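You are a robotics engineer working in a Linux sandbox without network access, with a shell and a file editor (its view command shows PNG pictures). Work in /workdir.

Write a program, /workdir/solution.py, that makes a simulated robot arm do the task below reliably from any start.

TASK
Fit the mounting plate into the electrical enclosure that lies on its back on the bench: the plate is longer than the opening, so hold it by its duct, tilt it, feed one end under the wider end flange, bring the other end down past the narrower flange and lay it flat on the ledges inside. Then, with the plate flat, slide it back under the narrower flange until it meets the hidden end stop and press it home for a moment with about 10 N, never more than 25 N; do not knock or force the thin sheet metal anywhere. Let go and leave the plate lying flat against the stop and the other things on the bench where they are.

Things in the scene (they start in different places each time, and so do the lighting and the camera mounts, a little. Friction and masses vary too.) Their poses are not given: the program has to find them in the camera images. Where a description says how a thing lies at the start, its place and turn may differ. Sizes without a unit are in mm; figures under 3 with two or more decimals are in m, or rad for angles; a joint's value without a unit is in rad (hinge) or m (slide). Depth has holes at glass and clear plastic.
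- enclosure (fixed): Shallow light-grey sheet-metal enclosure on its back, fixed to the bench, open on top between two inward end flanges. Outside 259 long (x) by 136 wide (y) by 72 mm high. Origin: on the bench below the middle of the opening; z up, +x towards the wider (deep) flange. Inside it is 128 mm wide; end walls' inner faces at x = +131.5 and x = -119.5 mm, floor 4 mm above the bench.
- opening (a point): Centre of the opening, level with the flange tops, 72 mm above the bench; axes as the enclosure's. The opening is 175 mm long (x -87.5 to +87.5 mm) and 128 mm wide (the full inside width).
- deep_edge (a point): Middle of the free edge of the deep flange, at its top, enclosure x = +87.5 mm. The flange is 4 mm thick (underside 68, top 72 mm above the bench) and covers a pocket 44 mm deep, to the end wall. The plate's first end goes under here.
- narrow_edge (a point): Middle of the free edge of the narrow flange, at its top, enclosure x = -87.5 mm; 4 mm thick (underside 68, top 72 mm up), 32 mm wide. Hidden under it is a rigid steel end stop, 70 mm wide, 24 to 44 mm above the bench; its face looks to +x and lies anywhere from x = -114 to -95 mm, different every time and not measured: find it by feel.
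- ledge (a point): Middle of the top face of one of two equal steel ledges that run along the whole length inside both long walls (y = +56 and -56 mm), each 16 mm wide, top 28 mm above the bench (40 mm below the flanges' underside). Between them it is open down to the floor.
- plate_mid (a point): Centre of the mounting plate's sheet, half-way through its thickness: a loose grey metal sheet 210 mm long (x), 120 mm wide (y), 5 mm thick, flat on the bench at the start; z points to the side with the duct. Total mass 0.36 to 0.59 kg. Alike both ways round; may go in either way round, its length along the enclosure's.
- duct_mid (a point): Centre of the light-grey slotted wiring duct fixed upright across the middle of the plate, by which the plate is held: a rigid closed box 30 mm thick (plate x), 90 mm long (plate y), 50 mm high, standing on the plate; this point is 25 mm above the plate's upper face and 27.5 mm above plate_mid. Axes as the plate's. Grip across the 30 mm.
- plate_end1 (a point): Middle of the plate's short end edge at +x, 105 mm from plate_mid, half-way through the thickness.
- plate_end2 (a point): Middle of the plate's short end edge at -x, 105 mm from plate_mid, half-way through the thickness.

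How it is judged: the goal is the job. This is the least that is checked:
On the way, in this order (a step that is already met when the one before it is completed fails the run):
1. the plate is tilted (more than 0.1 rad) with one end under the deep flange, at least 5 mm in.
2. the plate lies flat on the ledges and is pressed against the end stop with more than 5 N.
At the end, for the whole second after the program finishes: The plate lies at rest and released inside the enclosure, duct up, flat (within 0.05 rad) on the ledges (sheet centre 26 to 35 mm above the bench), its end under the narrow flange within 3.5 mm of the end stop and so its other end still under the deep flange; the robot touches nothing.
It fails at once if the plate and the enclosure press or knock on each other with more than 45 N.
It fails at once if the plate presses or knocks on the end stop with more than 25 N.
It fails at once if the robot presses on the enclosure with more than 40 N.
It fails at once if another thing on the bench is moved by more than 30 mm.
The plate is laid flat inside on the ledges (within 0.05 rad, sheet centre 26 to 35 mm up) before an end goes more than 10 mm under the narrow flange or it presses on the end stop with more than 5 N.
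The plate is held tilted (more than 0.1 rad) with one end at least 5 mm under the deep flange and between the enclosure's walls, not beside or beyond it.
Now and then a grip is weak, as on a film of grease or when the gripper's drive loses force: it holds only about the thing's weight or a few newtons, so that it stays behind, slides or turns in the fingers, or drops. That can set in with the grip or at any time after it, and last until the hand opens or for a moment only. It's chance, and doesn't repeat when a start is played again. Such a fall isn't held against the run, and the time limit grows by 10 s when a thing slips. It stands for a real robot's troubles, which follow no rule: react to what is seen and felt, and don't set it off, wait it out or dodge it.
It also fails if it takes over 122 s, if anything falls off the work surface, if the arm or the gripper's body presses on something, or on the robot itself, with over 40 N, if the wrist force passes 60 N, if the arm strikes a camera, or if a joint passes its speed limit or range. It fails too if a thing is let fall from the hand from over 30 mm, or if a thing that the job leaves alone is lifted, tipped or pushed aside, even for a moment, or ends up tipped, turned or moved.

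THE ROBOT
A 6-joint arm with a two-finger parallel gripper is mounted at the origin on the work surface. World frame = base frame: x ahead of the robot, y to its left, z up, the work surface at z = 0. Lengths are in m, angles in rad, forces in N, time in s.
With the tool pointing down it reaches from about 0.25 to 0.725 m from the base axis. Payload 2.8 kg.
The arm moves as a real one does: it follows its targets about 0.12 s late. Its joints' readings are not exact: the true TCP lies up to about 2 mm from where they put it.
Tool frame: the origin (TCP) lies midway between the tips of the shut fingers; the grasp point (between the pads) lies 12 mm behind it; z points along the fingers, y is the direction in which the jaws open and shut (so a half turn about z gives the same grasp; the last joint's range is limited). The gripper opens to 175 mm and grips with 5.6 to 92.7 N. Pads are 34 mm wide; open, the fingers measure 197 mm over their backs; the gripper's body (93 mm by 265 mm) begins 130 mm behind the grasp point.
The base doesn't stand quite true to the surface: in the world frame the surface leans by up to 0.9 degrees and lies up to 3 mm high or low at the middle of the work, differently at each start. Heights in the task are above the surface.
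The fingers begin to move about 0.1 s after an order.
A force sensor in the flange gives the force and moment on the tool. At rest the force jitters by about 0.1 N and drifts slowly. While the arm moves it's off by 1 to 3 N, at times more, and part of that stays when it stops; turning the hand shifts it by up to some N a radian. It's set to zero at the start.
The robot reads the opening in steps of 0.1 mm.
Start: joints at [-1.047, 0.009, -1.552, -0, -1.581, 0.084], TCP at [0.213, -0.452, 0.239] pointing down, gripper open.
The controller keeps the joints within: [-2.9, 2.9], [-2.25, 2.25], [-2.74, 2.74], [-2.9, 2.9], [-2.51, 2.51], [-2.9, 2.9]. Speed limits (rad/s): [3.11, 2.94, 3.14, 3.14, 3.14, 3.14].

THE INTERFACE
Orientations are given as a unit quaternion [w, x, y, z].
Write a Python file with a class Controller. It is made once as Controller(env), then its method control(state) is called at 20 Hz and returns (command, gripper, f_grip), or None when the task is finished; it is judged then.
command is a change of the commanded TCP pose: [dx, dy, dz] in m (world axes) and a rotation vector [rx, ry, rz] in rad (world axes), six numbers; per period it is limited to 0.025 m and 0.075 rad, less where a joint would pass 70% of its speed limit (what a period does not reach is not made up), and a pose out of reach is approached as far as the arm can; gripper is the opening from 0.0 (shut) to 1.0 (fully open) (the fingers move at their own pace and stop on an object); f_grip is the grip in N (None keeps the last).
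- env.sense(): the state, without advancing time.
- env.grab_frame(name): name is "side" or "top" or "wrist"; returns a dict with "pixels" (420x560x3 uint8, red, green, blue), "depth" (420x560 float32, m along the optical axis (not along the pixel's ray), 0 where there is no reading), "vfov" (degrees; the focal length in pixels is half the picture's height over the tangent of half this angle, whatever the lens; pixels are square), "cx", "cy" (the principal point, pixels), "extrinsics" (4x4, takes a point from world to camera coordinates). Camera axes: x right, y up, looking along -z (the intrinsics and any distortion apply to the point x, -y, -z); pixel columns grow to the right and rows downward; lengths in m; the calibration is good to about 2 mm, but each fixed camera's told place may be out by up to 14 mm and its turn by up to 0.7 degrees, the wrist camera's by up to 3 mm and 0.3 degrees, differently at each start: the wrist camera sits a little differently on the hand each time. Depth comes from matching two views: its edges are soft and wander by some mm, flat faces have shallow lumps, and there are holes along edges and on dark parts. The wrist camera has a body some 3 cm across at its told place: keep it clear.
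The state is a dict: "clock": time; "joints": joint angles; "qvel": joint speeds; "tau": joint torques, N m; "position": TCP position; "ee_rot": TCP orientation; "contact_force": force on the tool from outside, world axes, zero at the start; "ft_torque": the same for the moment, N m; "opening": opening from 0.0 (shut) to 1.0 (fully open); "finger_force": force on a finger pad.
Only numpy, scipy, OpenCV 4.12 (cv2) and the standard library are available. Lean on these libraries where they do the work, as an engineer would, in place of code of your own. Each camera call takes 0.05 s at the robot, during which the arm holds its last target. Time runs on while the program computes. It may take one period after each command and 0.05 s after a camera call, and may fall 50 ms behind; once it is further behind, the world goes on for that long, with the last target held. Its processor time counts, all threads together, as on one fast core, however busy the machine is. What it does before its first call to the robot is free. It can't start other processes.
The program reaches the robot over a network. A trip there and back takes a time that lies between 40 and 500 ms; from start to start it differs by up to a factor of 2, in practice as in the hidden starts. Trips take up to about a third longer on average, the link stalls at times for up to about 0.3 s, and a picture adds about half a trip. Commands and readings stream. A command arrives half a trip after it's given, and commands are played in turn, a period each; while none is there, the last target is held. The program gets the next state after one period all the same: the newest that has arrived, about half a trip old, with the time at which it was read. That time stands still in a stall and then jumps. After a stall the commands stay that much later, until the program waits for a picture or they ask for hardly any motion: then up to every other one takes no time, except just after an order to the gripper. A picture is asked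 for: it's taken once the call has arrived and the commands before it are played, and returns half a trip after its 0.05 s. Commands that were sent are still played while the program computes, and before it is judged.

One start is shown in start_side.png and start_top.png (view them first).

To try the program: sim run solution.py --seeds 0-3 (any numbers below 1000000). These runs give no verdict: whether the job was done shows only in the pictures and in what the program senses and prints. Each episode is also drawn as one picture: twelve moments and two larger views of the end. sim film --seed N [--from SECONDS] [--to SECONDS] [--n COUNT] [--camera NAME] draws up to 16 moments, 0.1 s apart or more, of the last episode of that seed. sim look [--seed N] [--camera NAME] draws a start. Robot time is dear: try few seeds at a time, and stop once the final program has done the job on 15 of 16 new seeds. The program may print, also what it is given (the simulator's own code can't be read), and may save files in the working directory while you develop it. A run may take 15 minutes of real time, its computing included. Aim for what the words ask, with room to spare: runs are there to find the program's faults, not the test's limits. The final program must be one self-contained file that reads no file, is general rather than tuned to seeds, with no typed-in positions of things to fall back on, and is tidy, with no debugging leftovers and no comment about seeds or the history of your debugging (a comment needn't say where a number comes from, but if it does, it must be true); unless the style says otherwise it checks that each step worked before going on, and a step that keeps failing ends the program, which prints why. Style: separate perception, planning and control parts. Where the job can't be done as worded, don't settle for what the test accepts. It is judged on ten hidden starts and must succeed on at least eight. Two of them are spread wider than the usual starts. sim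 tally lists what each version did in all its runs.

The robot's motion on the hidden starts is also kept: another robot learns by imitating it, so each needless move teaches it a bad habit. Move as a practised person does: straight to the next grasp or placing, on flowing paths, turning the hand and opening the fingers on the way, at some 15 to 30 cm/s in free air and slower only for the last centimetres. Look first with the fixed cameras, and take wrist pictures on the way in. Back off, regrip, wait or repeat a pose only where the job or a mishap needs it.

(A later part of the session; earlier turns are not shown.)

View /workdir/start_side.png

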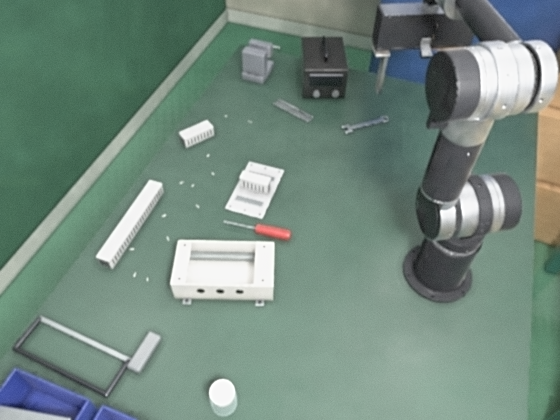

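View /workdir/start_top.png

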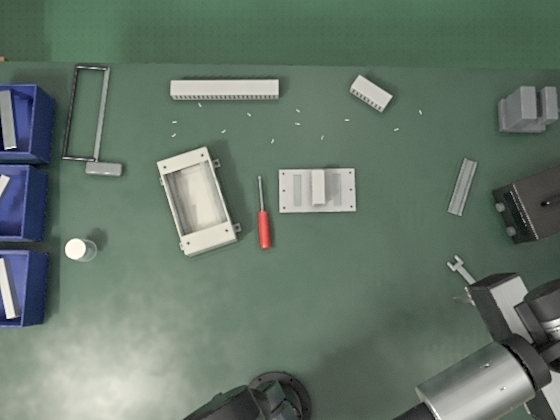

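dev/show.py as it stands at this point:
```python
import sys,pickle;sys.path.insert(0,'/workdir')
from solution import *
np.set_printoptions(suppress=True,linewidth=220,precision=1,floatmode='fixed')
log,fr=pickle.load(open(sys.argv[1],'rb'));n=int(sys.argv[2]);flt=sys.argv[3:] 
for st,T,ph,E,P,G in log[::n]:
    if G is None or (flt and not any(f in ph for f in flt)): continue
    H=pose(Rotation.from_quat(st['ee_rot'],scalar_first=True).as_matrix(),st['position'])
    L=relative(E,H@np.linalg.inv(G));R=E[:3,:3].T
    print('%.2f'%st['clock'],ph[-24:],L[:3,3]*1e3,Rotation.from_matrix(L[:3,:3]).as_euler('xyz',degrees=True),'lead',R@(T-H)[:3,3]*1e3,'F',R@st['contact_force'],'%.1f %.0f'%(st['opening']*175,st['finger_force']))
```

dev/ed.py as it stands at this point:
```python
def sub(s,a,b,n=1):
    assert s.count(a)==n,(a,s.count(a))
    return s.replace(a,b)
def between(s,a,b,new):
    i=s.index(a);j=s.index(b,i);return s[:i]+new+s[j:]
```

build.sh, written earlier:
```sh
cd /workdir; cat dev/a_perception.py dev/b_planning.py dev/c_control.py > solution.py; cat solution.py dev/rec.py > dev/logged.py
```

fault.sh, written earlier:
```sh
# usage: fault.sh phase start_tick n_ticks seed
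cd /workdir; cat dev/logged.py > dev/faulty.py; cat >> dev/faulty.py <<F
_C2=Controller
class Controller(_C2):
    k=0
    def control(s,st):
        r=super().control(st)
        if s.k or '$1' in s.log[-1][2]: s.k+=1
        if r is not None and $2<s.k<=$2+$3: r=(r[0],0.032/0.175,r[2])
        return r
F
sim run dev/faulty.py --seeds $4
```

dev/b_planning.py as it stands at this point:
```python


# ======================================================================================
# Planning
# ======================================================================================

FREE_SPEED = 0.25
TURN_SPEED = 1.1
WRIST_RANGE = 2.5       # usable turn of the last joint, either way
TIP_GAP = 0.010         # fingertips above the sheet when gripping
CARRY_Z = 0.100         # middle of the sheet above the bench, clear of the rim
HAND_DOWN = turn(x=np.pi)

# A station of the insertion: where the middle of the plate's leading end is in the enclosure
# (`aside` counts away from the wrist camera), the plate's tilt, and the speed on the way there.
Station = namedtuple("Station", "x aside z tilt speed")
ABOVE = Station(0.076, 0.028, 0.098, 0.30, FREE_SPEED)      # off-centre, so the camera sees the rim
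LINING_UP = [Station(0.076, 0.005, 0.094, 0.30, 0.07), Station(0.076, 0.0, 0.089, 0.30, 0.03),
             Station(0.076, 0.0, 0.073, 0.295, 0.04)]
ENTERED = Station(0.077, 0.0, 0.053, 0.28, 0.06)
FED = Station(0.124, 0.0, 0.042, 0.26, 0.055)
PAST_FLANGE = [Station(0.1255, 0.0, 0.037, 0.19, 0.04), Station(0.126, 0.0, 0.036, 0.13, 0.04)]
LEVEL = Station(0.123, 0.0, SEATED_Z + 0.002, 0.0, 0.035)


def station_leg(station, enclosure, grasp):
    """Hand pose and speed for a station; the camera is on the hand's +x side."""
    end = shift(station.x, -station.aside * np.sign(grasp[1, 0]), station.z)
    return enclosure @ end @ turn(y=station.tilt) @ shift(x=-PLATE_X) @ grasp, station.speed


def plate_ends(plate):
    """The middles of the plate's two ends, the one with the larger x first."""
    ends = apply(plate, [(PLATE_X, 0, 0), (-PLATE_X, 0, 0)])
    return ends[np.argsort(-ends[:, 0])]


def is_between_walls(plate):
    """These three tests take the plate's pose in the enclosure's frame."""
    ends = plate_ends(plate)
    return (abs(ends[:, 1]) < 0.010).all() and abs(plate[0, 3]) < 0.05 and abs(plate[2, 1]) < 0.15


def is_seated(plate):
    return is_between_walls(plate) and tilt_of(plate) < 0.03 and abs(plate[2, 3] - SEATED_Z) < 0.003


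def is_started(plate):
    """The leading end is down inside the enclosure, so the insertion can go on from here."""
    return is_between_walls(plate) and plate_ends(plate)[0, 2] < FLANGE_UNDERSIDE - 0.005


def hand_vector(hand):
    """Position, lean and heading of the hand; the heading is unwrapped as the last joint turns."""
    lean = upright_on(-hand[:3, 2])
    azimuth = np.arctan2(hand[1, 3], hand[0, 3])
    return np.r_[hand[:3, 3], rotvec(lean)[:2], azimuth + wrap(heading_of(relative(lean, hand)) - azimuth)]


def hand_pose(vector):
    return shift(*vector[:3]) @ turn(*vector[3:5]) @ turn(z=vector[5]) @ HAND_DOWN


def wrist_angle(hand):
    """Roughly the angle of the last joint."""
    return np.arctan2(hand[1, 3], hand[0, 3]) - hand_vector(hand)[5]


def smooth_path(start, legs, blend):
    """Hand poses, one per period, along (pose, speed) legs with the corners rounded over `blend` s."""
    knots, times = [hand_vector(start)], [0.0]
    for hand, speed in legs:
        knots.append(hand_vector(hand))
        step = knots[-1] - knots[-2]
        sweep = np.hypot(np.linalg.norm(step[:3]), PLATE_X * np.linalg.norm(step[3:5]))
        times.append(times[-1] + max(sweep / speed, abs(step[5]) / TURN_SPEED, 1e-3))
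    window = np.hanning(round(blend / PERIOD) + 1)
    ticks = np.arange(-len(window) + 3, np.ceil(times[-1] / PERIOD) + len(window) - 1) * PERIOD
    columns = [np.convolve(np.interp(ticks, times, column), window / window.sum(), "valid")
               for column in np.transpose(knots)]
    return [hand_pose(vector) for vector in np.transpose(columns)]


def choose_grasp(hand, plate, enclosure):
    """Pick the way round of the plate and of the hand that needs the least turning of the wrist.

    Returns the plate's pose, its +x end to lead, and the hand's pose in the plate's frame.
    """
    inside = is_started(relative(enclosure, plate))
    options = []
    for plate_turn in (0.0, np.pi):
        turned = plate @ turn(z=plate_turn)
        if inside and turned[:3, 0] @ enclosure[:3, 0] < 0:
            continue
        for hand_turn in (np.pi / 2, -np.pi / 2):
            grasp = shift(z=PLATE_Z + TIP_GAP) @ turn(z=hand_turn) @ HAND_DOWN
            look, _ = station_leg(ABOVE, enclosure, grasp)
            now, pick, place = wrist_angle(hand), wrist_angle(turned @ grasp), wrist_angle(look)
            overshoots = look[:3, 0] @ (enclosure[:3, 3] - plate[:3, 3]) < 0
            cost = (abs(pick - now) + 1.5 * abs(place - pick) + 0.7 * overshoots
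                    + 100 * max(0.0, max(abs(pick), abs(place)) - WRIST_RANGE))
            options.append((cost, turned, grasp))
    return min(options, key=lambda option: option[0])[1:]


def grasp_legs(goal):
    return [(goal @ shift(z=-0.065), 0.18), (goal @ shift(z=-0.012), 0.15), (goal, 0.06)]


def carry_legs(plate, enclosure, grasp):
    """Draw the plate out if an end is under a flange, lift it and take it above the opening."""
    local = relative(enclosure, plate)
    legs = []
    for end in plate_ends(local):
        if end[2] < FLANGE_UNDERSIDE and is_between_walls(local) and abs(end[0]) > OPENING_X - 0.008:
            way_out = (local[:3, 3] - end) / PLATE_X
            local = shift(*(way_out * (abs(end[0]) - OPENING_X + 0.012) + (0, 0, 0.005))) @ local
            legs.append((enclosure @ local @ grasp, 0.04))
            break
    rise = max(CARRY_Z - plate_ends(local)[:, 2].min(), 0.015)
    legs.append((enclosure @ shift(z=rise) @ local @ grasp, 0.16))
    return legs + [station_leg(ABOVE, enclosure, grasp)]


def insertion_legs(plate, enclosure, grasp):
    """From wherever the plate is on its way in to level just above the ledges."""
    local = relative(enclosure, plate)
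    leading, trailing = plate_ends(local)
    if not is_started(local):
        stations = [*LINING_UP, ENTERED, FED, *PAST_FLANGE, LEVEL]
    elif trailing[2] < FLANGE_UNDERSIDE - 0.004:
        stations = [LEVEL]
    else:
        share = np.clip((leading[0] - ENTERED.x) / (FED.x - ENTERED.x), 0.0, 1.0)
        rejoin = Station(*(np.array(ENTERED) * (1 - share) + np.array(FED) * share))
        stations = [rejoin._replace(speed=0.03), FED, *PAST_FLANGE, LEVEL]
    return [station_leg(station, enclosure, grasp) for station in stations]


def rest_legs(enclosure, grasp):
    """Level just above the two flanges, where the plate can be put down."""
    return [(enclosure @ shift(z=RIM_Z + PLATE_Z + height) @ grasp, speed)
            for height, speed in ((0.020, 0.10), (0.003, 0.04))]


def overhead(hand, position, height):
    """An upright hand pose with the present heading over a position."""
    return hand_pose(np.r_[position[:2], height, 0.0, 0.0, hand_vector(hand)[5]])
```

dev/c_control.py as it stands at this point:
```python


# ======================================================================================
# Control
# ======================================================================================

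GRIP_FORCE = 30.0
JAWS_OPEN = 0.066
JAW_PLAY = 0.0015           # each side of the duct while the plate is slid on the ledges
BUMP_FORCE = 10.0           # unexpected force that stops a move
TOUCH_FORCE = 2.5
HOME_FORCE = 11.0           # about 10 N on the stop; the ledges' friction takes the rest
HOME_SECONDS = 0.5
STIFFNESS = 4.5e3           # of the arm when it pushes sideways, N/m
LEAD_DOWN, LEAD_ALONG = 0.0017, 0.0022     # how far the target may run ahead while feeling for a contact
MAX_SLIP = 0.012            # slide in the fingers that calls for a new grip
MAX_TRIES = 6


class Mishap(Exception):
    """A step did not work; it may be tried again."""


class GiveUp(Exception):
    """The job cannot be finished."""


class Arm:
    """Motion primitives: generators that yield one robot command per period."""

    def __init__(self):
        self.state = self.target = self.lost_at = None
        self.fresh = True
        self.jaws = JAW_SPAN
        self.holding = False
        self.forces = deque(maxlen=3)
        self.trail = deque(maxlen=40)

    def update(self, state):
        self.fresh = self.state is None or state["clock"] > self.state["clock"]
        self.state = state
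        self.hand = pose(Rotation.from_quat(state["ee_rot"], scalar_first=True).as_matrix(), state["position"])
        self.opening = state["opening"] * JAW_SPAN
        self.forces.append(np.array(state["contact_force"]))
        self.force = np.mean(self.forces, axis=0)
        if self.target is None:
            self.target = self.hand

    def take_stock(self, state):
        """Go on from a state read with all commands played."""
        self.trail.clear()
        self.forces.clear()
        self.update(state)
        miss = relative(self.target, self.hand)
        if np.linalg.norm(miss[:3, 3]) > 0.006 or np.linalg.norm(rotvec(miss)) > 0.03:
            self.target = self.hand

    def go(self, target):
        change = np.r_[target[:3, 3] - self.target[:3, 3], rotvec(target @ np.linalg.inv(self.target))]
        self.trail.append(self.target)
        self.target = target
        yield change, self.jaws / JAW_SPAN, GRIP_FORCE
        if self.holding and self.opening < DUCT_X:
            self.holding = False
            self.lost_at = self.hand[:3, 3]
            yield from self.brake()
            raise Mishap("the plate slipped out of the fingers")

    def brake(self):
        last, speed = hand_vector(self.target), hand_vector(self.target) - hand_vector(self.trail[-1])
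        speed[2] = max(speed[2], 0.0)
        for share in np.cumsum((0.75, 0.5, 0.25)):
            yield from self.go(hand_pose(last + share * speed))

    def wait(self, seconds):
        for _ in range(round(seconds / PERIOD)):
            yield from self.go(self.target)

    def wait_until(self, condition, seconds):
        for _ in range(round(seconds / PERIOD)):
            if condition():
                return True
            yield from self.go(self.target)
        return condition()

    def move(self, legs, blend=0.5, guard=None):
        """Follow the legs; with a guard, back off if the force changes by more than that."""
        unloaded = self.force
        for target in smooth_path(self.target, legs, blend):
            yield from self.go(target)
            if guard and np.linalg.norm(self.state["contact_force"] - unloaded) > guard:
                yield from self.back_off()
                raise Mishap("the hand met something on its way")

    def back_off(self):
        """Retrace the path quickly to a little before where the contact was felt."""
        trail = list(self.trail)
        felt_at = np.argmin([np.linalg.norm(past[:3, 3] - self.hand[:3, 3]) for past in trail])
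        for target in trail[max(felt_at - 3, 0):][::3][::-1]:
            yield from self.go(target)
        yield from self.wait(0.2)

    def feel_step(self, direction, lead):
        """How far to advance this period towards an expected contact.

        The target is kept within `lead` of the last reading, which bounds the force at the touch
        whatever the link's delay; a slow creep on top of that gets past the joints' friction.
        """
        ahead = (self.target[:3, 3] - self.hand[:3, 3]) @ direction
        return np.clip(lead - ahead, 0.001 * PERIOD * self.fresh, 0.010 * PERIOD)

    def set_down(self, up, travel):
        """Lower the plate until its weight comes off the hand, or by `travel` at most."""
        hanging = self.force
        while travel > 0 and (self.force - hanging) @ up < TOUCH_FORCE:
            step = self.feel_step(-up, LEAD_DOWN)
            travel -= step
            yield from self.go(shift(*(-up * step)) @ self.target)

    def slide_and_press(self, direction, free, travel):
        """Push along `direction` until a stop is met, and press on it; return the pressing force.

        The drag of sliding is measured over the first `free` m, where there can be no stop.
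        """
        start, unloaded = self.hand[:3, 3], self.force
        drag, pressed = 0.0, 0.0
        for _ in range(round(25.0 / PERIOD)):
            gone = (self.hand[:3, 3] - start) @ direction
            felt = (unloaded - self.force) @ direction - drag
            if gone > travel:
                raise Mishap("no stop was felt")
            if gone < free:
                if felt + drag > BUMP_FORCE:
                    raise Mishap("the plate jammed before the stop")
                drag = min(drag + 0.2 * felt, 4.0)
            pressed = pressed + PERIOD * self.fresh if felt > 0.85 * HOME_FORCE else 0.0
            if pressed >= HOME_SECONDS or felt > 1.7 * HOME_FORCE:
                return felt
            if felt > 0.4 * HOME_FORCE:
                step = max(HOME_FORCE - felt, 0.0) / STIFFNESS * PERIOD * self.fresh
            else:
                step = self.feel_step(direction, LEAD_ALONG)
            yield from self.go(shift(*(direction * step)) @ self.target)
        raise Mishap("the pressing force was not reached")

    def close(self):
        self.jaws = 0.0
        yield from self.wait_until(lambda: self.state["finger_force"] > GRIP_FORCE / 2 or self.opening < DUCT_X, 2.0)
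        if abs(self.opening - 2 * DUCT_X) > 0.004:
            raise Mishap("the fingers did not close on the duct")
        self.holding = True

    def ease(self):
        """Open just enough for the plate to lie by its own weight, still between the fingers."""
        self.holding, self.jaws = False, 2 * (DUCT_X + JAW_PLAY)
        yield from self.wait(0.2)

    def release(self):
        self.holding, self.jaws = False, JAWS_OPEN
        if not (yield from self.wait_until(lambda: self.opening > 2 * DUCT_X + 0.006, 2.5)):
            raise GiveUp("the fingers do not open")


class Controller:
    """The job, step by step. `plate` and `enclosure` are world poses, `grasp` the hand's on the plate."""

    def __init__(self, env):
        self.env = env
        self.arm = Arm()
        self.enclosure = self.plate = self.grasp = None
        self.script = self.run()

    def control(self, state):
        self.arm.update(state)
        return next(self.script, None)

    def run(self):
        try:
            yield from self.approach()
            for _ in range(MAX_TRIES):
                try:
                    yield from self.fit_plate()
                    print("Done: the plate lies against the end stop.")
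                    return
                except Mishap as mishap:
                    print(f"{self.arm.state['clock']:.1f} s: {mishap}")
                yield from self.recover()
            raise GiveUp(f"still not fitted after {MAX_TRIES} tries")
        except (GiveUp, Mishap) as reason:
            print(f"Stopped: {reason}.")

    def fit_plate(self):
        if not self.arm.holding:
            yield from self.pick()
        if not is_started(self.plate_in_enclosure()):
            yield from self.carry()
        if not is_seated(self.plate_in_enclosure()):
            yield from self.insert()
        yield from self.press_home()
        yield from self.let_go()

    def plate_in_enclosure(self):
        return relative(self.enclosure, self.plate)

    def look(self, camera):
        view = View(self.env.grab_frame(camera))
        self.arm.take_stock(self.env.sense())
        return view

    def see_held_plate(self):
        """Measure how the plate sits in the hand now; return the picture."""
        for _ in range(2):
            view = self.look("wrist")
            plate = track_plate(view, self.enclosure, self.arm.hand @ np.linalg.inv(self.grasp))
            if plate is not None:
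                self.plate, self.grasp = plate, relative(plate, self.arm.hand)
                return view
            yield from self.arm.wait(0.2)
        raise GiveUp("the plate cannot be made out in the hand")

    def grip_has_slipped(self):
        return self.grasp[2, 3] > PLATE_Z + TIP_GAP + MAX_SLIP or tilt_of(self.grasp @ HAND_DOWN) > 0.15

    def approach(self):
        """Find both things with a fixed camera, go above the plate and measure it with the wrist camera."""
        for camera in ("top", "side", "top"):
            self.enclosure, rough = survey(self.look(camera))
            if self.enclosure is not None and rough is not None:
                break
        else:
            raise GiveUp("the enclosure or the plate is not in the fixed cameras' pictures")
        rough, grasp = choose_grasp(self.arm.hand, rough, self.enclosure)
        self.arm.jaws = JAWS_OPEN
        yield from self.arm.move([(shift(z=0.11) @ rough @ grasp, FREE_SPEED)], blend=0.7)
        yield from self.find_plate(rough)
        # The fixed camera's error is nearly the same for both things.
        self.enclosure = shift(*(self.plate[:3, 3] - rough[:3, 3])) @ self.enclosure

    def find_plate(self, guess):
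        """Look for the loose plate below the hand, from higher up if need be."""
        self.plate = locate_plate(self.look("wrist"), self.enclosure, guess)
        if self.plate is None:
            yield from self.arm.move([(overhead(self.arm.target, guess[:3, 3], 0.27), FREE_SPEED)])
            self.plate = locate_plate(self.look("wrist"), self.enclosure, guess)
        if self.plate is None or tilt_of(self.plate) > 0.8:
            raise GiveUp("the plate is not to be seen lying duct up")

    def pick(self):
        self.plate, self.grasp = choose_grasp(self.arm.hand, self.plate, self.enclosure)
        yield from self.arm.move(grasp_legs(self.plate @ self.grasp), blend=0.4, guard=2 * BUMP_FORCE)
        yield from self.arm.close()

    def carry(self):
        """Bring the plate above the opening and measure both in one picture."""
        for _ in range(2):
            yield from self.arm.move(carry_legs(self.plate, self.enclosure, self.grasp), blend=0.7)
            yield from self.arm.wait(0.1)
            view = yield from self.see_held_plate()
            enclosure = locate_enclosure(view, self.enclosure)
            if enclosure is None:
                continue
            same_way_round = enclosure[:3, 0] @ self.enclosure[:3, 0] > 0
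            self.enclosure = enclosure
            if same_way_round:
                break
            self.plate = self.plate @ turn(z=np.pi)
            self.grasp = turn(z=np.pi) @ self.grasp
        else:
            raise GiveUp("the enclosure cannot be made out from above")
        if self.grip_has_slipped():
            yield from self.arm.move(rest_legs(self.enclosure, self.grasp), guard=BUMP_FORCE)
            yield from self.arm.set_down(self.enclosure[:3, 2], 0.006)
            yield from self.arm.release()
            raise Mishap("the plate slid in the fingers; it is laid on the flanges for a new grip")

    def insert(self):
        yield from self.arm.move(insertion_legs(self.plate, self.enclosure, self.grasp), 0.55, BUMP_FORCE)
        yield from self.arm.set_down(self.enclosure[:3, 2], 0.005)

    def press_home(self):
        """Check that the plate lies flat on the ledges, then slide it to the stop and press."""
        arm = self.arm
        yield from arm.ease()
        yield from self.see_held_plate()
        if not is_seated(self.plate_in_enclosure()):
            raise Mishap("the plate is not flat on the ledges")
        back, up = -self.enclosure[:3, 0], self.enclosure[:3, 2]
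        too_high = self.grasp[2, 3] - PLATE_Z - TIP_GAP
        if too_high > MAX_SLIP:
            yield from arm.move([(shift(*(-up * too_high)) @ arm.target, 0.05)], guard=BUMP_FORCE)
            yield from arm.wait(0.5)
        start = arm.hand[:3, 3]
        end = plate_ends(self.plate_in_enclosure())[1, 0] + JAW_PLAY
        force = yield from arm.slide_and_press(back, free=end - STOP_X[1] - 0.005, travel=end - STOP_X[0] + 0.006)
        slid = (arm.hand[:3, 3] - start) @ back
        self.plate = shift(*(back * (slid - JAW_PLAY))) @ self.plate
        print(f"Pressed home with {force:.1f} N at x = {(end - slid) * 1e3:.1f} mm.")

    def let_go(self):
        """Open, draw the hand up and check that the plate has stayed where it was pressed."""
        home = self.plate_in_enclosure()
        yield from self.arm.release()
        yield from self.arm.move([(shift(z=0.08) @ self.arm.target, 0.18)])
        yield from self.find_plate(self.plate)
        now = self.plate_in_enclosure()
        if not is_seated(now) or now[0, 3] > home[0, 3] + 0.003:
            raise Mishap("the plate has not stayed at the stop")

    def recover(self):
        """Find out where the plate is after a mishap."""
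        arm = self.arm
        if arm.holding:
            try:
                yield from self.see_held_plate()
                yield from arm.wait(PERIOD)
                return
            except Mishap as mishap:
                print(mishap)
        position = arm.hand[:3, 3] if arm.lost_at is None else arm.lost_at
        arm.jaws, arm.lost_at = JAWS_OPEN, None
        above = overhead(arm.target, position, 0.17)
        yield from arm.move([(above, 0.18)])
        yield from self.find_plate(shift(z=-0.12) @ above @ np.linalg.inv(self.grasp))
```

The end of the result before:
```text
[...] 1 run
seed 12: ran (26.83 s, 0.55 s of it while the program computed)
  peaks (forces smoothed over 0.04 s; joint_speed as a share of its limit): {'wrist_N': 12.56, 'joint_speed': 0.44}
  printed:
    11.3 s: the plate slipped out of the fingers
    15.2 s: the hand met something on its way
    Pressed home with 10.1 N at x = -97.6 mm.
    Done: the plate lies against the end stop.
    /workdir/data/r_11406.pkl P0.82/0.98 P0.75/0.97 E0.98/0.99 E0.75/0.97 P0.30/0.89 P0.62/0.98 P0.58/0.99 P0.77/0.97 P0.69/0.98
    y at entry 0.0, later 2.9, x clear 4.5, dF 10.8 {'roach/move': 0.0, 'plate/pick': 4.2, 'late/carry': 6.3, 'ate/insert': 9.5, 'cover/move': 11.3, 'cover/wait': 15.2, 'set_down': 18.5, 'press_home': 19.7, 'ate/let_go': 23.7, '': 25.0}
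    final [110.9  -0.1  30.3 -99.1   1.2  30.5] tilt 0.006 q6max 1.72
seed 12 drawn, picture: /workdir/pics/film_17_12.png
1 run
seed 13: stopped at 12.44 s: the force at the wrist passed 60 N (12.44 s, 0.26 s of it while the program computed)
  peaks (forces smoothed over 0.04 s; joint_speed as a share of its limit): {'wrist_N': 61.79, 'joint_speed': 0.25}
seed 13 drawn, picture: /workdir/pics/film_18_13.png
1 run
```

```bash
cd /workdir; sim film --seed 13 --from 11.3 --to 12.4 --n 12 --camera wrist; python3 dev/show.py data/r_11406.pkl 2 insert recover pick| awk '$1>10.2 && $1<18'
```

View /workdir/pics/film_17_12.png

```text
picture: /workdir/pics/part_0_13.png
10.29 fit_plate/insert/move [-25.7 -26.7 129.3] [-0.9 17.1 -1.3] lead [ 0.5  8.8 -1.9] F [ 0.7 -1.1 -4.6] 29.9 30
10.39 fit_plate/insert/move [-25.8 -26.5 129.3] [-0.9 17.1 -1.4] lead [ 1.0 14.7 -3.3] F [ 0.4 -1.6 -4.2] 29.9 30
10.48 fit_plate/insert/move [-26.0 -25.5 129.4] [-0.9 17.1 -1.3] lead [ 1.5 18.9 -4.9] F [ 0.8 -1.5 -4.2] 29.9 30
10.59 fit_plate/insert/move [-26.7 -22.3 129.6] [-0.7 17.2 -1.0] lead [ 2.4 19.1 -7.0] F [ 0.1 -2.0 -3.8] 29.9 30
10.69 fit_plate/insert/move [-26.6 -16.8 128.4] [-0.5 17.2 -0.7] lead [ 2.2 15.6 -8.3] F [ 0.1 -1.5 -3.4] 29.9 30
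10.79 fit_plate/insert/move [-25.5 -10.6 126.1] [-0.2 17.2 -0.4] lead [ 1.1 10.3 -9.2] F [ 0.8 -0.4 -0.9] 31.5 0
10.89 fit_plate/insert/move [-25.6  -5.5 124.6] [-0.1 17.3 -0.2] lead [  1.2   5.5 -11.6] F [ 0.8 -0.9  4.4] 32.0 0
10.99 fit_plate/insert/move [-24.9  -2.4 122.7] [ 0.0 17.2 -0.1] lead [  0.5   2.4 -13.7] F [ 0.3 -0.8  0.5] 32.0 0
11.09 fit_plate/insert/move [-25.0  -0.8 121.1] [ 0.0 17.3 -0.0] lead [  0.5   0.8 -16.5] F [ 0.4 -1.4  0.2] 21.7 0
11.19 ate/insert/move/go/brake [-25.2  -0.2 118.5] [ 0.0 17.3 -0.0] lead [  0.7   0.2 -13.9] F [ 0.2 -0.6 -0.1] 3.7 0
11.29 recover/move [-24.9  -0.1 114.0] [ 0.0 17.2 -0.0] lead [ 0.4  0.1 -9.3] F [ 0.8 -1.2 -0.5] 0.4 0
11.39 recover/move [-24.6  -0.1 109.1] [ 0.0 17.0  0.0] lead [ 0.1  0.1 -2.0] F [ 1.2 -1.2 -0.1] 0.4 0
11.49 recover/move [-24.1   0.0 105.3] [ 0.0 16.8  0.0] lead [-0.5 -0.1  9.3] F [ 0.6 -0.6 -0.6] 0.4 0
11.59 recover/move [-23.8   0.1 104.0] [ 0.0 16.7  0.0] lead [-1.1 -0.3 23.2] F [ 0.5 -1.3  0.5] 0.4 0
11.69 recover/move [-23.9  -0.1 104.1] [ 0.0 16.6  0.0] lead [-1.2 -0.2 36.7] F [ 0.6 -1.5 -1.1] 10.7 0
11.79 recover/move [-23.1  -0.2 107.9] [-0.0 15.4  0.0] lead [-2.0 -0.2 42.0] F [ 1.7 -1.4 -1.2] 34.0 0
11.89 recover/move [-22.4  -0.4 116.4] [-0.2 12.6 -0.0] lead [-2.2 -0.1 37.2] F [ 1.9 -1.5 -2.2] 58.1 0
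11.99 recover/move [-23.2  -0.4 129.2] [-0.3  8.4 -0.1] lead [-0.5 -0.1 24.6] F [ 0.2 -0.9  0.3] 65.0 0
12.62 fit_plate/pick/move [-20.6  -0.8 152.4] [ 0.1 -0.9 -0.2] lead [ 0.6 -0.1  0.2] F [ 1.0 -1.2 -0.3] 66.0 0
12.72 fit_plate/pick/move [-20.8  -0.8 153.1] [ 0.1 -0.8 -0.2] lead [ 6.5  0.4 -6.2] F [ 1.2 -1.3 -0.5] 66.0 0
12.82 fit_plate/pick/move [-21.0  -0.8 153.6] [ 0.1 -0.8 -0.2] lead [ 16.9   1.2 -17.0] F [ 1.1 -1.3 -0.1] 66.0 0
12.88 fit_plate/pick/move [-21.0  -0.8 153.9] [ 0.1 -0.8 -0.2] lead [ 27.2   2.0 -29.0] F [ 0.9 -1.5 -0.6] 66.0 0
13.02 fit_plate/pick/move [-20.1  -0.8 151.3] [ 0.0  0.3 -0.2] lead [ 31.3   2.6 -39.3] F [-1.9 -1.4  1.3] 66.0 0
13.12 fit_plate/pick/move [-13.0  -0.5 144.4] [-0.1  2.4 -0.2] lead [ 22.6   2.5 -46.4] F [ 2.3 -1.5 -0.8] 66.0 0
13.22 fit_plate/pick/move [ -7.9   0.9 138.4] [-0.0  5.3 -0.2] lead [ 13.6   1.2 -54.8] F [-1.4 -0.3  1.2] 66.0 0
13.32 fit_plate/pick/move [  2.0   2.0 128.0] [ 0.1  8.9 -0.2] lead [  0.0   0.2 -57.3] F [ 1.5 -1.8 -1.1] 66.0 0
13.42 fit_plate/pick/move [  8.6   2.4 117.8] [ 0.1 11.6 -0.1] lead [ -9.3  -0.2 -56.0] F [ 3.1 -1.2 -0.1] 66.0 0
13.52 fit_plate/pick/move [  8.1   2.6 105.7] [ 0.2 12.9 -0.0] lead [-10.2  -0.3 -48.9] F [ 1.9 -0.4 -1.4] 66.0 0
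13.62 fit_plate/pick/move [ 4.0  2.6 92.5] [ 0.2 13.3 -0.0] lead [ -6.7  -0.3 -37.8] F [ 0.0 -1.2  0.4] 66.0 0
13.72 fit_plate/pick/move [ 0.8  2.8 78.1] [ 0.2 13.3  0.0] lead [ -3.6  -0.5 -23.8] F [ 0.7 -0.2 -0.2] 66.0 0
13.82 te/pick/close/wait_until [-0.7  3.2 65.9] [ 0.3 13.1  0.0] lead [ -2.1  -0.8 -11.6] F [ 0.4 -1.0 -0.4] 66.0 0
13.92 te/pick/close/wait_until [-1.6  3.1 58.6] [ 0.3 13.0  0.1] lead [-1.1 -0.7 -4.3] F [ 0.4 -1.0 -0.1] 66.0 0
14.02 te/pick/close/wait_until [-2.4  2.7 55.8] [ 0.4 13.0  0.2] lead [-0.3 -0.4 -1.5] F [ 0.2 -1.0 -0.3] 66.0 0
14.12 te/pick/close/wait_until [-2.9  2.5 55.3] [ 0.4 13.1  0.2] lead [ 0.2 -0.2 -1.0] F [ 0.4 -1.0  0.1] 66.0 0
14.21 te/pick/close/wait_until [-3.1  2.4 55.4] [ 0.4 13.1  0.2] lead [ 0.4 -0.1 -1.1] F [ 0.4 -1.0  0.1] 54.0 0
14.32 fit_plate/insert/move [-3.1  2.4 55.2] [ 0.4 13.1  0.2] lead [ 0.4 -0.0 -0.8] F [-8.7 -1.0 -4.4] 29.9 27
14.42 fit_plate/insert/move [-3.2  2.4 55.1] [ 0.4 13.1  0.2] lead [ 0.4 -0.0 -0.4] F [ 2.2 -1.0  2.6] 29.9 30
14.52 fit_plate/insert/move [-3.2  2.3 55.1] [ 0.4 13.1  0.2] lead [ 0.5 -0.2  0.8] F [ 2.6 -1.6  4.3] 29.9 30
14.62 fit_plate/insert/move [-3.2  2.4 55.1] [ 0.4 13.1  0.2] lead [ 0.7 -0.4  3.0] F [ 2.8 -1.9  5.8] 29.9 30
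14.71 fit_plate/insert/move [-3.1  2.3 55.1] [ 0.4 13.1  0.2] lead [ 0.9 -0.7  5.8] F [ 2.7 -1.8  6.1] 29.9 30
14.82 ate/insert/move/back_off [-3.1  2.4 55.1] [ 0.4 13.1  0.2] lead [ 0.7 -0.4  3.0] F [ 2.6 -2.1  7.1] 29.9 30
14.92 ate/insert/move/back_off [-3.1  2.3 55.1] [ 0.4 13.2  0.2] lead [ 0.4  0.0 -0.7] F [-0.3 -0.6  3.9] 29.9 30
15.02 nsert/move/back_off/wait [-1.5  2.3 55.3] [ 0.4 13.2  0.2] lead [-1.3  0.0 -0.9] F [ 0.2 -0.5 -4.3] 29.9 30
15.12 nsert/move/back_off/wait [-0.4  2.3 57.6] [ 0.4 13.4  0.2] lead [-2.4  0.1 -3.2] F [ 1.5 -1.0 -4.7] 29.9 30
15.62 fit_plate/insert/move [-2.7  1.8 54.7] [-0.3 13.4  0.4] lead [ 0.8  0.3 -0.8] F [ 1.6 -1.0  1.9] 29.9 30
15.72 fit_plate/insert/move [-2.8  1.8 54.7] [-0.3 13.4  0.4] lead [ 0.8  0.2 -0.4] F [ 1.5 -1.3  2.4] 29.9 30
15.82 fit_plate/insert/move [-2.7  1.8 54.7] [-0.3 13.4  0.4] lead [0.8 0.1 0.8] F [ 1.5 -1.6  3.0] 29.9 30
15.93 fit_plate/insert/move [-2.7  1.9 54.7] [-0.3 13.4  0.4] lead [ 0.9 -0.1  3.0] F [ 1.0 -1.7  3.0] 29.9 30
16.02 fit_plate/insert/move [-2.7  1.8 54.7] [-0.3 13.4  0.4] lead [ 0.9 -0.4  5.8] F [ 0.5 -1.5  3.0] 29.9 30
16.12 fit_plate/insert/move [-2.7  1.9 54.7] [-0.3 13.4  0.4] lead [ 1.0 -0.7  8.7] F [ 0.4 -1.2  3.3] 29.9 30
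16.23 fit_plate/insert/move [-2.1  2.0 55.0] [-0.3 13.3  0.4] lead [ 0.5 -1.2 11.4] F [ 0.4 -1.6 -4.1] 29.9 30
16.32 fit_plate/insert/move [-1.2  2.4 56.7] [-0.3 13.5  0.3] lead [-0.3 -1.8 12.6] F [-0.1 -1.0 -4.2] 29.9 30
16.43 fit_plate/insert/move [-0.9  2.1 60.2] [-0.2 13.8  0.2] lead [-0.4 -1.8 11.9] F [ 0.5 -0.7 -4.6] 29.9 30
16.52 fit_plate/insert/move [-0.8  1.6 63.8] [-0.2 14.1  0.2] lead [ 0.9 -1.5 10.0] F [ 0.5 -0.9 -4.5] 29.9 30
16.62 fit_plate/insert/move [-0.6  1.1 66.9] [-0.1 14.4  0.2] lead [ 3.9 -1.1  7.1] F [ 1.0 -1.4 -4.4] 29.9 30
16.73 fit_plate/insert/move [-1.0  0.7 69.9] [-0.1 14.8  0.1] lead [ 9.0 -0.8  3.2] F [-0.3 -1.0 -4.1] 29.9 30
16.82 fit_plate/insert/move [-0.9  0.5 72.4] [-0.0 15.1  0.1] lead [14.0 -0.5 -0.8] F [ 0.4 -0.9 -3.7] 29.9 30
16.93 fit_plate/insert/move [ 0.5  0.2 74.0] [ 0.0 15.3  0.0] lead [17.2 -0.2 -4.1] F [-0.1 -0.9 -3.5] 29.9 30
17.02 fit_plate/insert/move [ 3.9  0.1 74.1] [ 0.0 15.3  0.0] lead [16.8 -0.1 -6.5] F [-0.3 -0.5 -4.1] 29.9 30
17.12 fit_plate/insert/move [ 8.2  0.1 73.2] [ 0.0 15.2  0.0] lead [13.7 -0.1 -8.5] F [ 0.4 -1.0 -4.0] 29.9 30
17.23 fit_plate/insert/move [13.8  0.1 71.6] [ 0.0 15.1 -0.0] lead [  8.1  -0.1 -10.2] F [ 1.0 -1.3 -4.6] 29.9 30
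17.32 fit_plate/insert/move [17.2  0.1 70.4] [ 0.0 14.9  0.0] lead [  4.4  -0.1 -12.3] F [ 1.4 -1.1 -4.4] 29.9 30
17.43 fit_plate/insert/move [19.7  0.3 68.9] [ 0.1 14.5  0.0] lead [  1.5  -0.3 -14.0] F [ 1.4 -0.9 -3.5] 29.9 30
17.52 fit_plate/insert/move [22.1  0.6 65.8] [ 0.2 13.5  0.1] lead [ -1.3  -0.6 -13.9] F [ 1.2 -1.1 -3.5] 29.9 30
17.62 fit_plate/insert/move [21.9 -0.1 62.0] [ 0.2 12.4  0.1] lead [ -1.5   0.1 -13.0] F [ 0.8 -1.1 -4.1] 29.9 30
17.73 fit_plate/insert/move [22.0 -1.0 58.0] [ 0.1 11.1  0.2] lead [ -2.1   1.0 -11.7] F [ 0.8 -0.6 -4.8] 29.9 30
17.82 fit_plate/insert/move [22.0 -1.1 54.5] [0.1 9.7 0.2] lead [ -2.6   1.1 -10.9] F [ 0.5 -0.5 -4.6] 29.9 30
17.93 fit_plate/insert/move [21.7 -0.7 51.6] [0.1 8.4 0.1] lead [ -2.8   0.7 -10.7] F [ 1.0 -0.9 -3.3] 29.9 30
```

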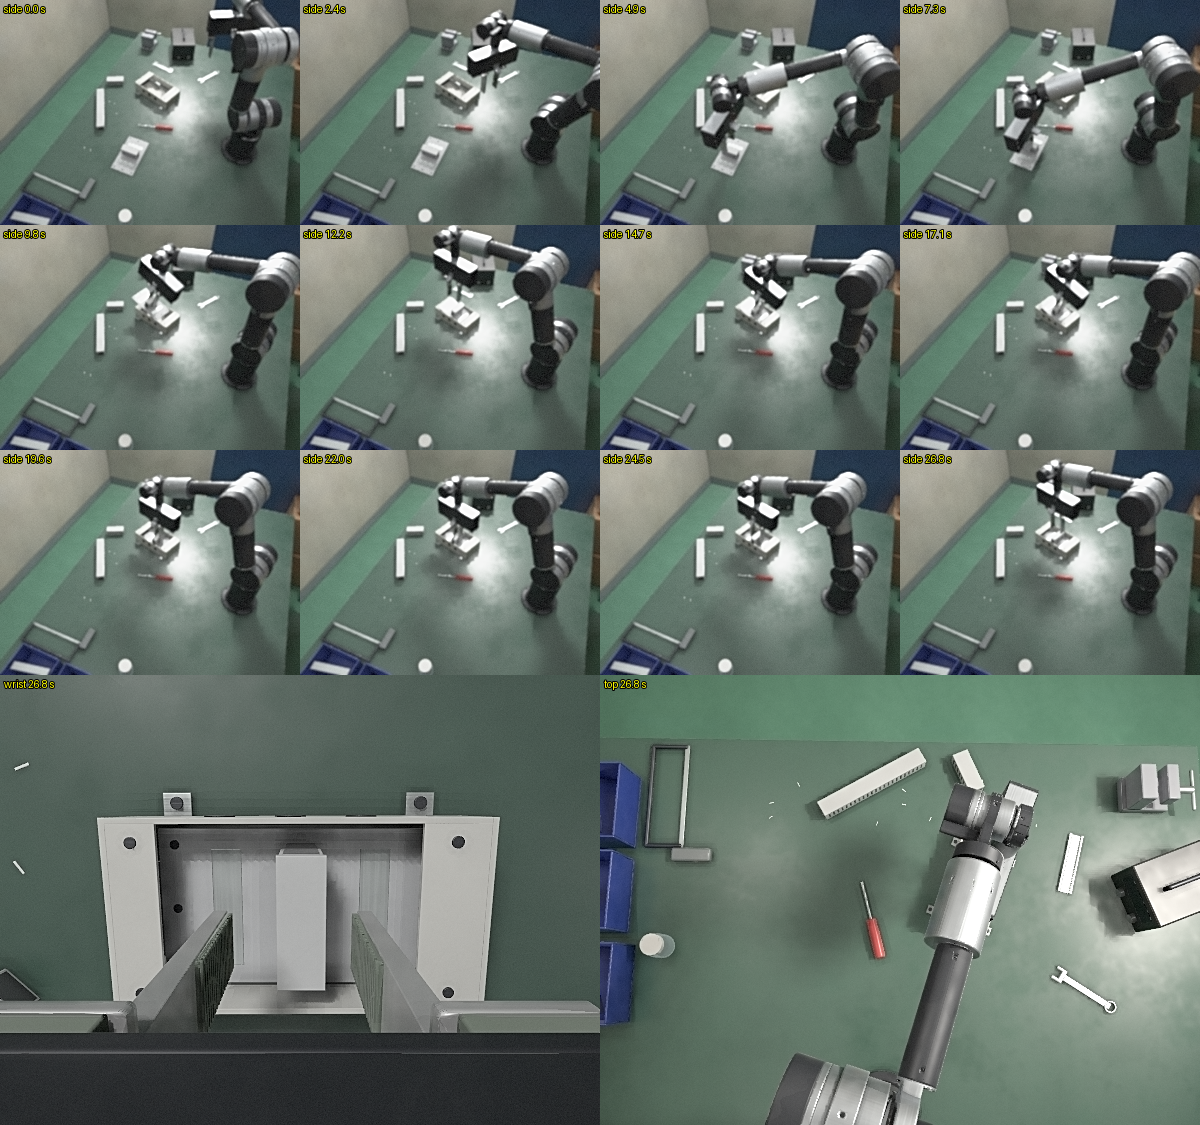

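View /workdir/pics/part_0_13.png

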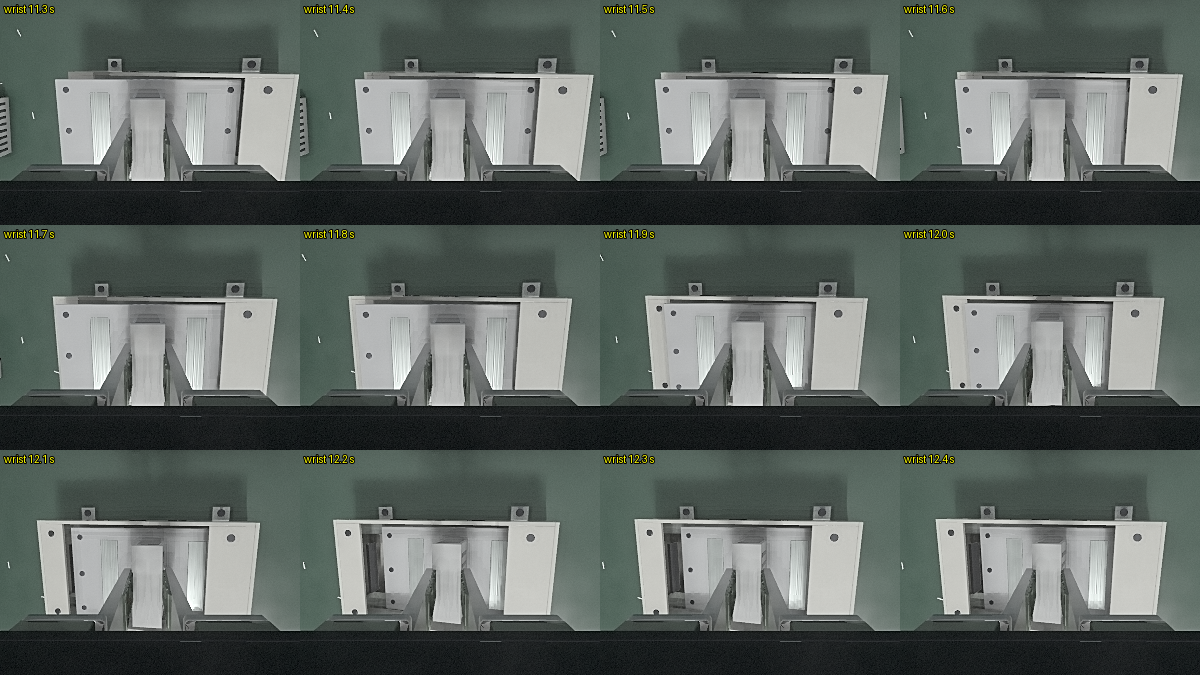

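```bash
cd /workdir; cat solution.py > dev/x2.py; cat >> dev/x2.py <<'E'
GRIP_FORCE=14.0
_C=Controller
class Controller(_C):
    def run(s):
        yield from s.approach(); f0=None
        yield from s.pick(); a=s.arm; o=[]
        for i in range(40):
            yield from a.go(shift(z=-.0002)@a.target); o.append(round(a.force[2],1))
        print(np.array(o[::2]),a.opening)
E
sim run dev/x2.py --seeds 14-16; python3 - <<'E'
import pickle,glob,numpy as np
for g in glob.glob('data/r_*'):
    log,fr=pickle.load(open(g,'rb'))
    F=np.array([l[0]['contact_force'][2] for l in log if l[2].endswith('insert/move')])
    d=F-F[:3].mean();print(g,round(d.max(),1),round(np.minimum(d[1:],d[:-1]).max(),1),round(np.convolve(d,[1/3]*3).max(),1))
E
```

```text
seed 14: ran (9.39 s, 0.15 s of it while the program computed)
  peaks (forces smoothed over 0.04 s; joint_speed as a share of its limit): {'wrist_N': 32.79, 'joint_speed': 0.19}
  printed:
    [ 1.1  2.   2.2  4.   8.5 11.3 14.6 17.6 21.  24.  27.1 30.4 30.1 29.6
     29.8 29.8 29.7 29.6 29.5 29.7] 0.030034297473419454
seed 15: ran (8.14 s, 0.09 s of it while the program computed)
  peaks (forces smoothed over 0.04 s; joint_speed as a share of its limit): {'wrist_N': 28.91, 'joint_speed': 0.25}
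  printed:
    [ 3.1  2.9  3.   5.6 10.4 13.5 16.8 19.9 23.6 27.2 28.8 27.6 27.4 27.5
     27.5 27.5 27.8 27.6 27.5 27.6] 0.029926260432148157
seed 16: ran (9.57 s, 0.16 s of it while the program computed)
  peaks (forces smoothed over 0.04 s; joint_speed as a share of its limit): {'wrist_N': 27.24, 'joint_speed': 0.2}
  printed:
    [ 1.4  2.3  2.2  5.3  9.6 13.  16.5 20.  23.2 26.5 26.2 25.7 25.8 25.8
     25.6 25.9 25.9 25.7 25.8 26. ] 0.029926260432148157
seed 14 drawn, picture: /workdir/pics/film_21_14.png
seed 15 drawn, picture: /workdir/pics/film_21_15.png
seed 16 drawn, picture: /workdir/pics/film_21_16.png
3 run
data/r_74382.pkl 1.2 0.7 0.6
data/r_59166.pkl 1.5 1.0 1.1
data/r_16409.pkl 1.5 0.9 0.9
data/r_87045.pkl 1.6 0.6 0.8
data/r_70045.pkl 1.2 0.6 0.8
data/r_30718.pkl 2.9 0.8 1.4
data/r_27052.pkl 1.3 0.7 0.7
data/r_11406.pkl 10.2 10.0 10.1
data/r_92036.pkl 1.4 1.0 1.0
data/r_63371.pkl 0.9 0.7 0.7
data/r_5913.pkl 0.6 0.2 0.3
```

```bash
cd /workdir; python3 - <<'E'
import sys;sys.path.insert(0,'dev')
from ed import *
s=open('dev/b_planning.py').read()
s=between(s,'def insertion_legs','def rest_legs','''def is_past_flange(plate):
    return plate_ends(plate)[1, 2] < FLANGE_UNDERSIDE - 0.004


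def rejoin_legs(plate, enclosure, grasp):
    """Lift a plate that is part of the way in off whatever it rests on, back onto the insertion path."""
    local = relative(enclosure, plate)
    leading = plate_ends(local)[0]
    if is_past_flange(local):
        station = Station(LEVEL.x, 0.0, PAST_FLANGE[-1].z, max(-local[2, 0], 0.0), 0.03)
    else:
        share = np.clip((leading[0] - ENTERED.x) / (FED.x - ENTERED.x), 0.0, 1.0)
        station = Station(*(np.array(ENTERED) * (1 - share) + np.array(FED) * share))._replace(speed=0.04)
    return [station_leg(station, enclosure, grasp)]


def insertion_legs(plate, enclosure, grasp):
    """From wherever the plate is on its way in to level just above the ledges."""
    local = relative(enclosure, plate)
    if not is_started(local):
        stations = [*LINING_UP, ENTERED, FED, *PAST_FLANGE, LEVEL]
    elif not is_past_flange(local):
        stations = [FED, *PAST_FLANGE, LEVEL]
    else:
        stations = [LEVEL]
    return [station_leg(station, enclosure, grasp) for station in stations]


''')
open('dev/b_planning.py','w').write(s)
s=open('dev/c_control.py').read()
s=sub(s,"GRIP_FORCE = 30.0","GRIP_FORCE = 14.0           # ample for the weight, yet the duct slides before a contact does harm")
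s=sub(s,"MAX_SLIP = 0.012","MAX_SLIP = 0.015")
s=between(s,"    def move(","    def back_off",'''    def move(self, legs, blend=0.5, guard=np.inf, hanging=False):
        """Follow the legs. Back off if the force changes by more than `guard`, or if a plate that
        should be hanging free stops weighing on the hand."""
        unloaded = self.force
        for target in smooth_path(self.target, legs, blend):
            yield from self.go(target)
            changes = np.array(self.forces)[-2:] - unloaded
            lightened = hanging and changes[:, 2].min() > TOUCH_FORCE
            if lightened or np.linalg.norm(changes[-1]) > guard:
                yield from self.back_off()
                raise Mishap("the plate slid or met something" if self.holding else "the hand met something")

''')
s=between(s,"    def insert(self)","    def let_go",'''    def insert(self):
        """Feed the leading end under the deep flange, swing the other down and touch the ledges."""
        if is_started(self.plate_in_enclosure()):
            yield from self.arm.move(rejoin_legs(self.plate, self.enclosure, self.grasp), guard=2 * BUMP_FORCE)
            yield from self.arm.wait(0.1)
            yield from self.see_held_plate()
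        legs = insertion_legs(self.plate, self.enclosure, self.grasp)
        yield from self.arm.move(legs, blend=0.55, guard=BUMP_FORCE, hanging=True)
        yield from self.arm.set_down(self.enclosure[:3, 2], 0.005)

    def press_home(self):
        """Check that the plate lies flat on the ledges, then slide it to the stop and press."""
        arm = self.arm
        yield from arm.ease()
        yield from self.see_held_plate()
        if not is_seated(self.plate_in_enclosure()):
            raise Mishap("the plate is not flat on the ledges")
        if self.grip_has_slipped():
            raise Mishap("the fingers are not well placed on the duct")
        start, back = arm.hand[:3, 3], -self.enclosure[:3, 0]
        end = plate_ends(self.plate_in_enclosure())[1, 0] + JAW_PLAY
        force = yield from arm.slide_and_press(back, free=end - STOP_X[1] - 0.005, travel=end - STOP_X[0] + 0.006)
        slid = (arm.hand[:3, 3] - start) @ back
        self.plate = shift(*(back * (slid - JAW_PLAY))) @ self.plate
        print(f"Pressed home with {force:.1f} N at x = {(end - slid) * 1e3:.1f} mm.")

''')
s=sub(s,"tilt_of(self.grasp @ HAND_DOWN) > 0.15","tilt_of(self.grasp @ HAND_DOWN) > 0.12")
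s=between(s,"        position = arm.hand[:3, 3] if","        yield from self.find_plate(shift(z=-0.12)",'''        if arm.lost_at is None:
            yield from arm.release()
        above = overhead(arm.target, arm.hand[:3, 3] if arm.lost_at is None else arm.lost_at, 0.17)
        arm.jaws, arm.lost_at = JAWS_OPEN, None
        yield from arm.move([(above, 0.18)])
''')
open('dev/c_control.py','w').write(s)
E
sh dev/build.sh; sh dev/fault.sh insert 45 6 13;  sh dev/fault.sh insert 20 3 17; sh dev/fault.sh insert 30 3 18; sh dev/fault.sh insert 0 5 19;  sh dev/fault.sh insert 62 3 20
```

```text
seed 13: ran (22.42 s, 0.62 s of it while the program computed)
  peaks (forces smoothed over 0.04 s; joint_speed as a share of its limit): {'wrist_N': 23.37, 'joint_speed': 0.29}
  printed:
    12.4 s: the plate slid or met something
    the plate slipped out of the fingers
    Pressed home with 10.2 N at x = -94.9 mm.
    Done: the plate lies against the end stop.
    /workdir/data/r_23894.pkl P0.94/0.98 P0.73/0.98 E0.98/0.99 E0.74/0.96 P0.00/0.00 P0.00/0.00 P0.88/0.99 P0.00/0.00 P0.62/0.97 P0.80/0.98 P0.72/0.98
    y at entry 0.1, later 1.6, x clear 16.9, dF 2.9 {'roach/move': 0.0, 'plate/pick': 4.0, 'late/carry': 6.2, 'ate/insert': 8.7, 'cover/wait': 12.4, 'cover/move': 13.1, 'press_home': 16.4, 'ate/let_go': 19.3, '': 20.5}
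    final [115.8  -1.   31.2 -94.2  -0.4  31. ] tilt 0.006 q6max 2.05
seed 13 drawn, picture: /workdir/pics/film_22_13.png
1 run
seed 17: ran (32.01 s, 0.5 s of it while the program computed)
  peaks (forces smoothed over 0.04 s; joint_speed as a share of its limit): {'wrist_N': 48.64, 'joint_speed': 0.48}
  printed:
    10.9 s: the plate slipped out of the fingers
    Pressed home with 10.3 N at x = -112.6 mm.
    Done: the plate lies against the end stop.
    /workdir/data/r_21661.pkl P0.80/0.98 P0.72/0.99 E0.95/0.99 E0.74/0.94 P0.35/0.65 P0.84/0.98 P0.73/0.99 P0.67/0.99 P0.68/0.97
    y at entry 0.0, later 3.0, x clear 4.7, dF 10.9 {'roach/move': 0.0, 'plate/pick': 2.6, 'late/carry': 5.0, 'ate/insert': 8.4, 'cover/move': 10.9, 'set_down': 18.3, 'press_home': 19.8, 'ate/let_go': 28.6, '': 29.9}
    final [  95.6    0.4   30.6 -114.4   -0.7   30.6] tilt 0.004 q6max 1.11
seed 17 drawn, picture: /workdir/pics/film_23_17.png
1 run
seed 18: ran (34.98 s, 0.53 s of it while the program computed)
  peaks (forces smoothed over 0.04 s; joint_speed as a share of its limit): {'wrist_N': 13.47, 'joint_speed': 0.22}
  printed:
    13.2 s: the plate slid or met something
    19.9 s: the fingers are not well placed on the duct
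    Pressed home with 10.0 N at x = -111.7 mm.
    Done: the plate lies against the end stop.
    /workdir/data/r_26017.pkl P0.86/0.98 P0.72/0.99 E0.96/0.99 E0.78/0.97 P0.00/0.00 P0.31/0.80 P0.70/0.98 P0.75/0.98 P0.83/0.99 P0.00/0.00 P0.77/0.98 P0.69/0.99 P0.68/0.99
    y at entry 0.4, later 0.9, x clear 4.8, dF 6.0 {'roach/move': 0.0, 'plate/pick': 4.3, 'late/carry': 6.6, 'ate/insert': 10.3, 'cover/wait': 13.2, 'set_down': 18.0, 'press_home': 19.2, 'er/release': 19.5, 'cover/move': 20.3, 'ate/let_go': 31.7, '': 33.0}
    final [  99.1    0.1   30.6 -110.9    0.9   31.1] tilt 0.003 q6max 1.62
seed 18 drawn, picture: /workdir/pics/film_24_18.png
1 run
seed 19: ran (30.08 s, 0.55 s of it while the program computed)
  peaks (forces smoothed over 0.04 s; joint_speed as a share of its limit): {'wrist_N': 13.94, 'joint_speed': 0.43}
  printed:
    11.5 s: the plate slipped out of the fingers
    Pressed home with 10.5 N at x = -95.5 mm.
    Done: the plate lies against the end stop.
    /workdir/data/r_48482.pkl P0.87/0.97 P0.66/0.99 E1.00/0.97 E0.75/0.96 P0.00/0.00 P0.68/0.96 P0.74/0.98 E1.00/0.98 E0.79/0.96 P0.74/0.98 P0.65/0.97
    y at entry 0.1, later 1.9, x clear 4.7, dF 3.9 {'roach/move': 0.0, 'plate/pick': 4.0, 'late/carry': 6.3, 'ate/insert': 10.0, 'cover/move': 11.5, 'set_down': 20.3, 'press_home': 22.3, 'ate/let_go': 26.6, '': 28.0}
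    final [114.8   1.5  30.  -95.2   0.5  29.8] tilt 0.001 q6max 1.94
seed 19 drawn, picture: /workdir/pics/film_25_19.png
1 run
seed 20: ran (29.17 s, 0.57 s of it while the program computed)
  peaks (forces smoothed over 0.04 s; joint_speed as a share of its limit): {'wrist_N': 30.35, 'joint_speed': 0.24}
  printed:
    13.6 s: the plate slid or met something
    Pressed home with 9.9 N at x = -104.9 mm.
    Done: the plate lies against the end stop.
    /workdir/data/r_6285.pkl P0.86/0.98 P0.84/0.99 E0.96/0.99 E0.74/0.96 P0.77/0.23 P0.00/0.00 P0.69/0.97 P0.67/0.94 P0.43/0.99 P0.79/0.98
    y at entry 0.2, later 7.1, x clear 1.8, dF 9.3 {'roach/move': 0.0, 'plate/pick': 3.8, 'late/carry': 5.9, 'ate/insert': 9.1, 'cover/wait': 13.6, 'set_down': 16.2, 'press_home': 21.2, 'ate/let_go': 26.2, '': 27.4}
    final [ 105.3   -3.8   30.5 -104.7   -4.2   31. ] tilt 0.005 q6max 1.31
seed 20 drawn, picture: /workdir/pics/film_26_20.png
1 run
```

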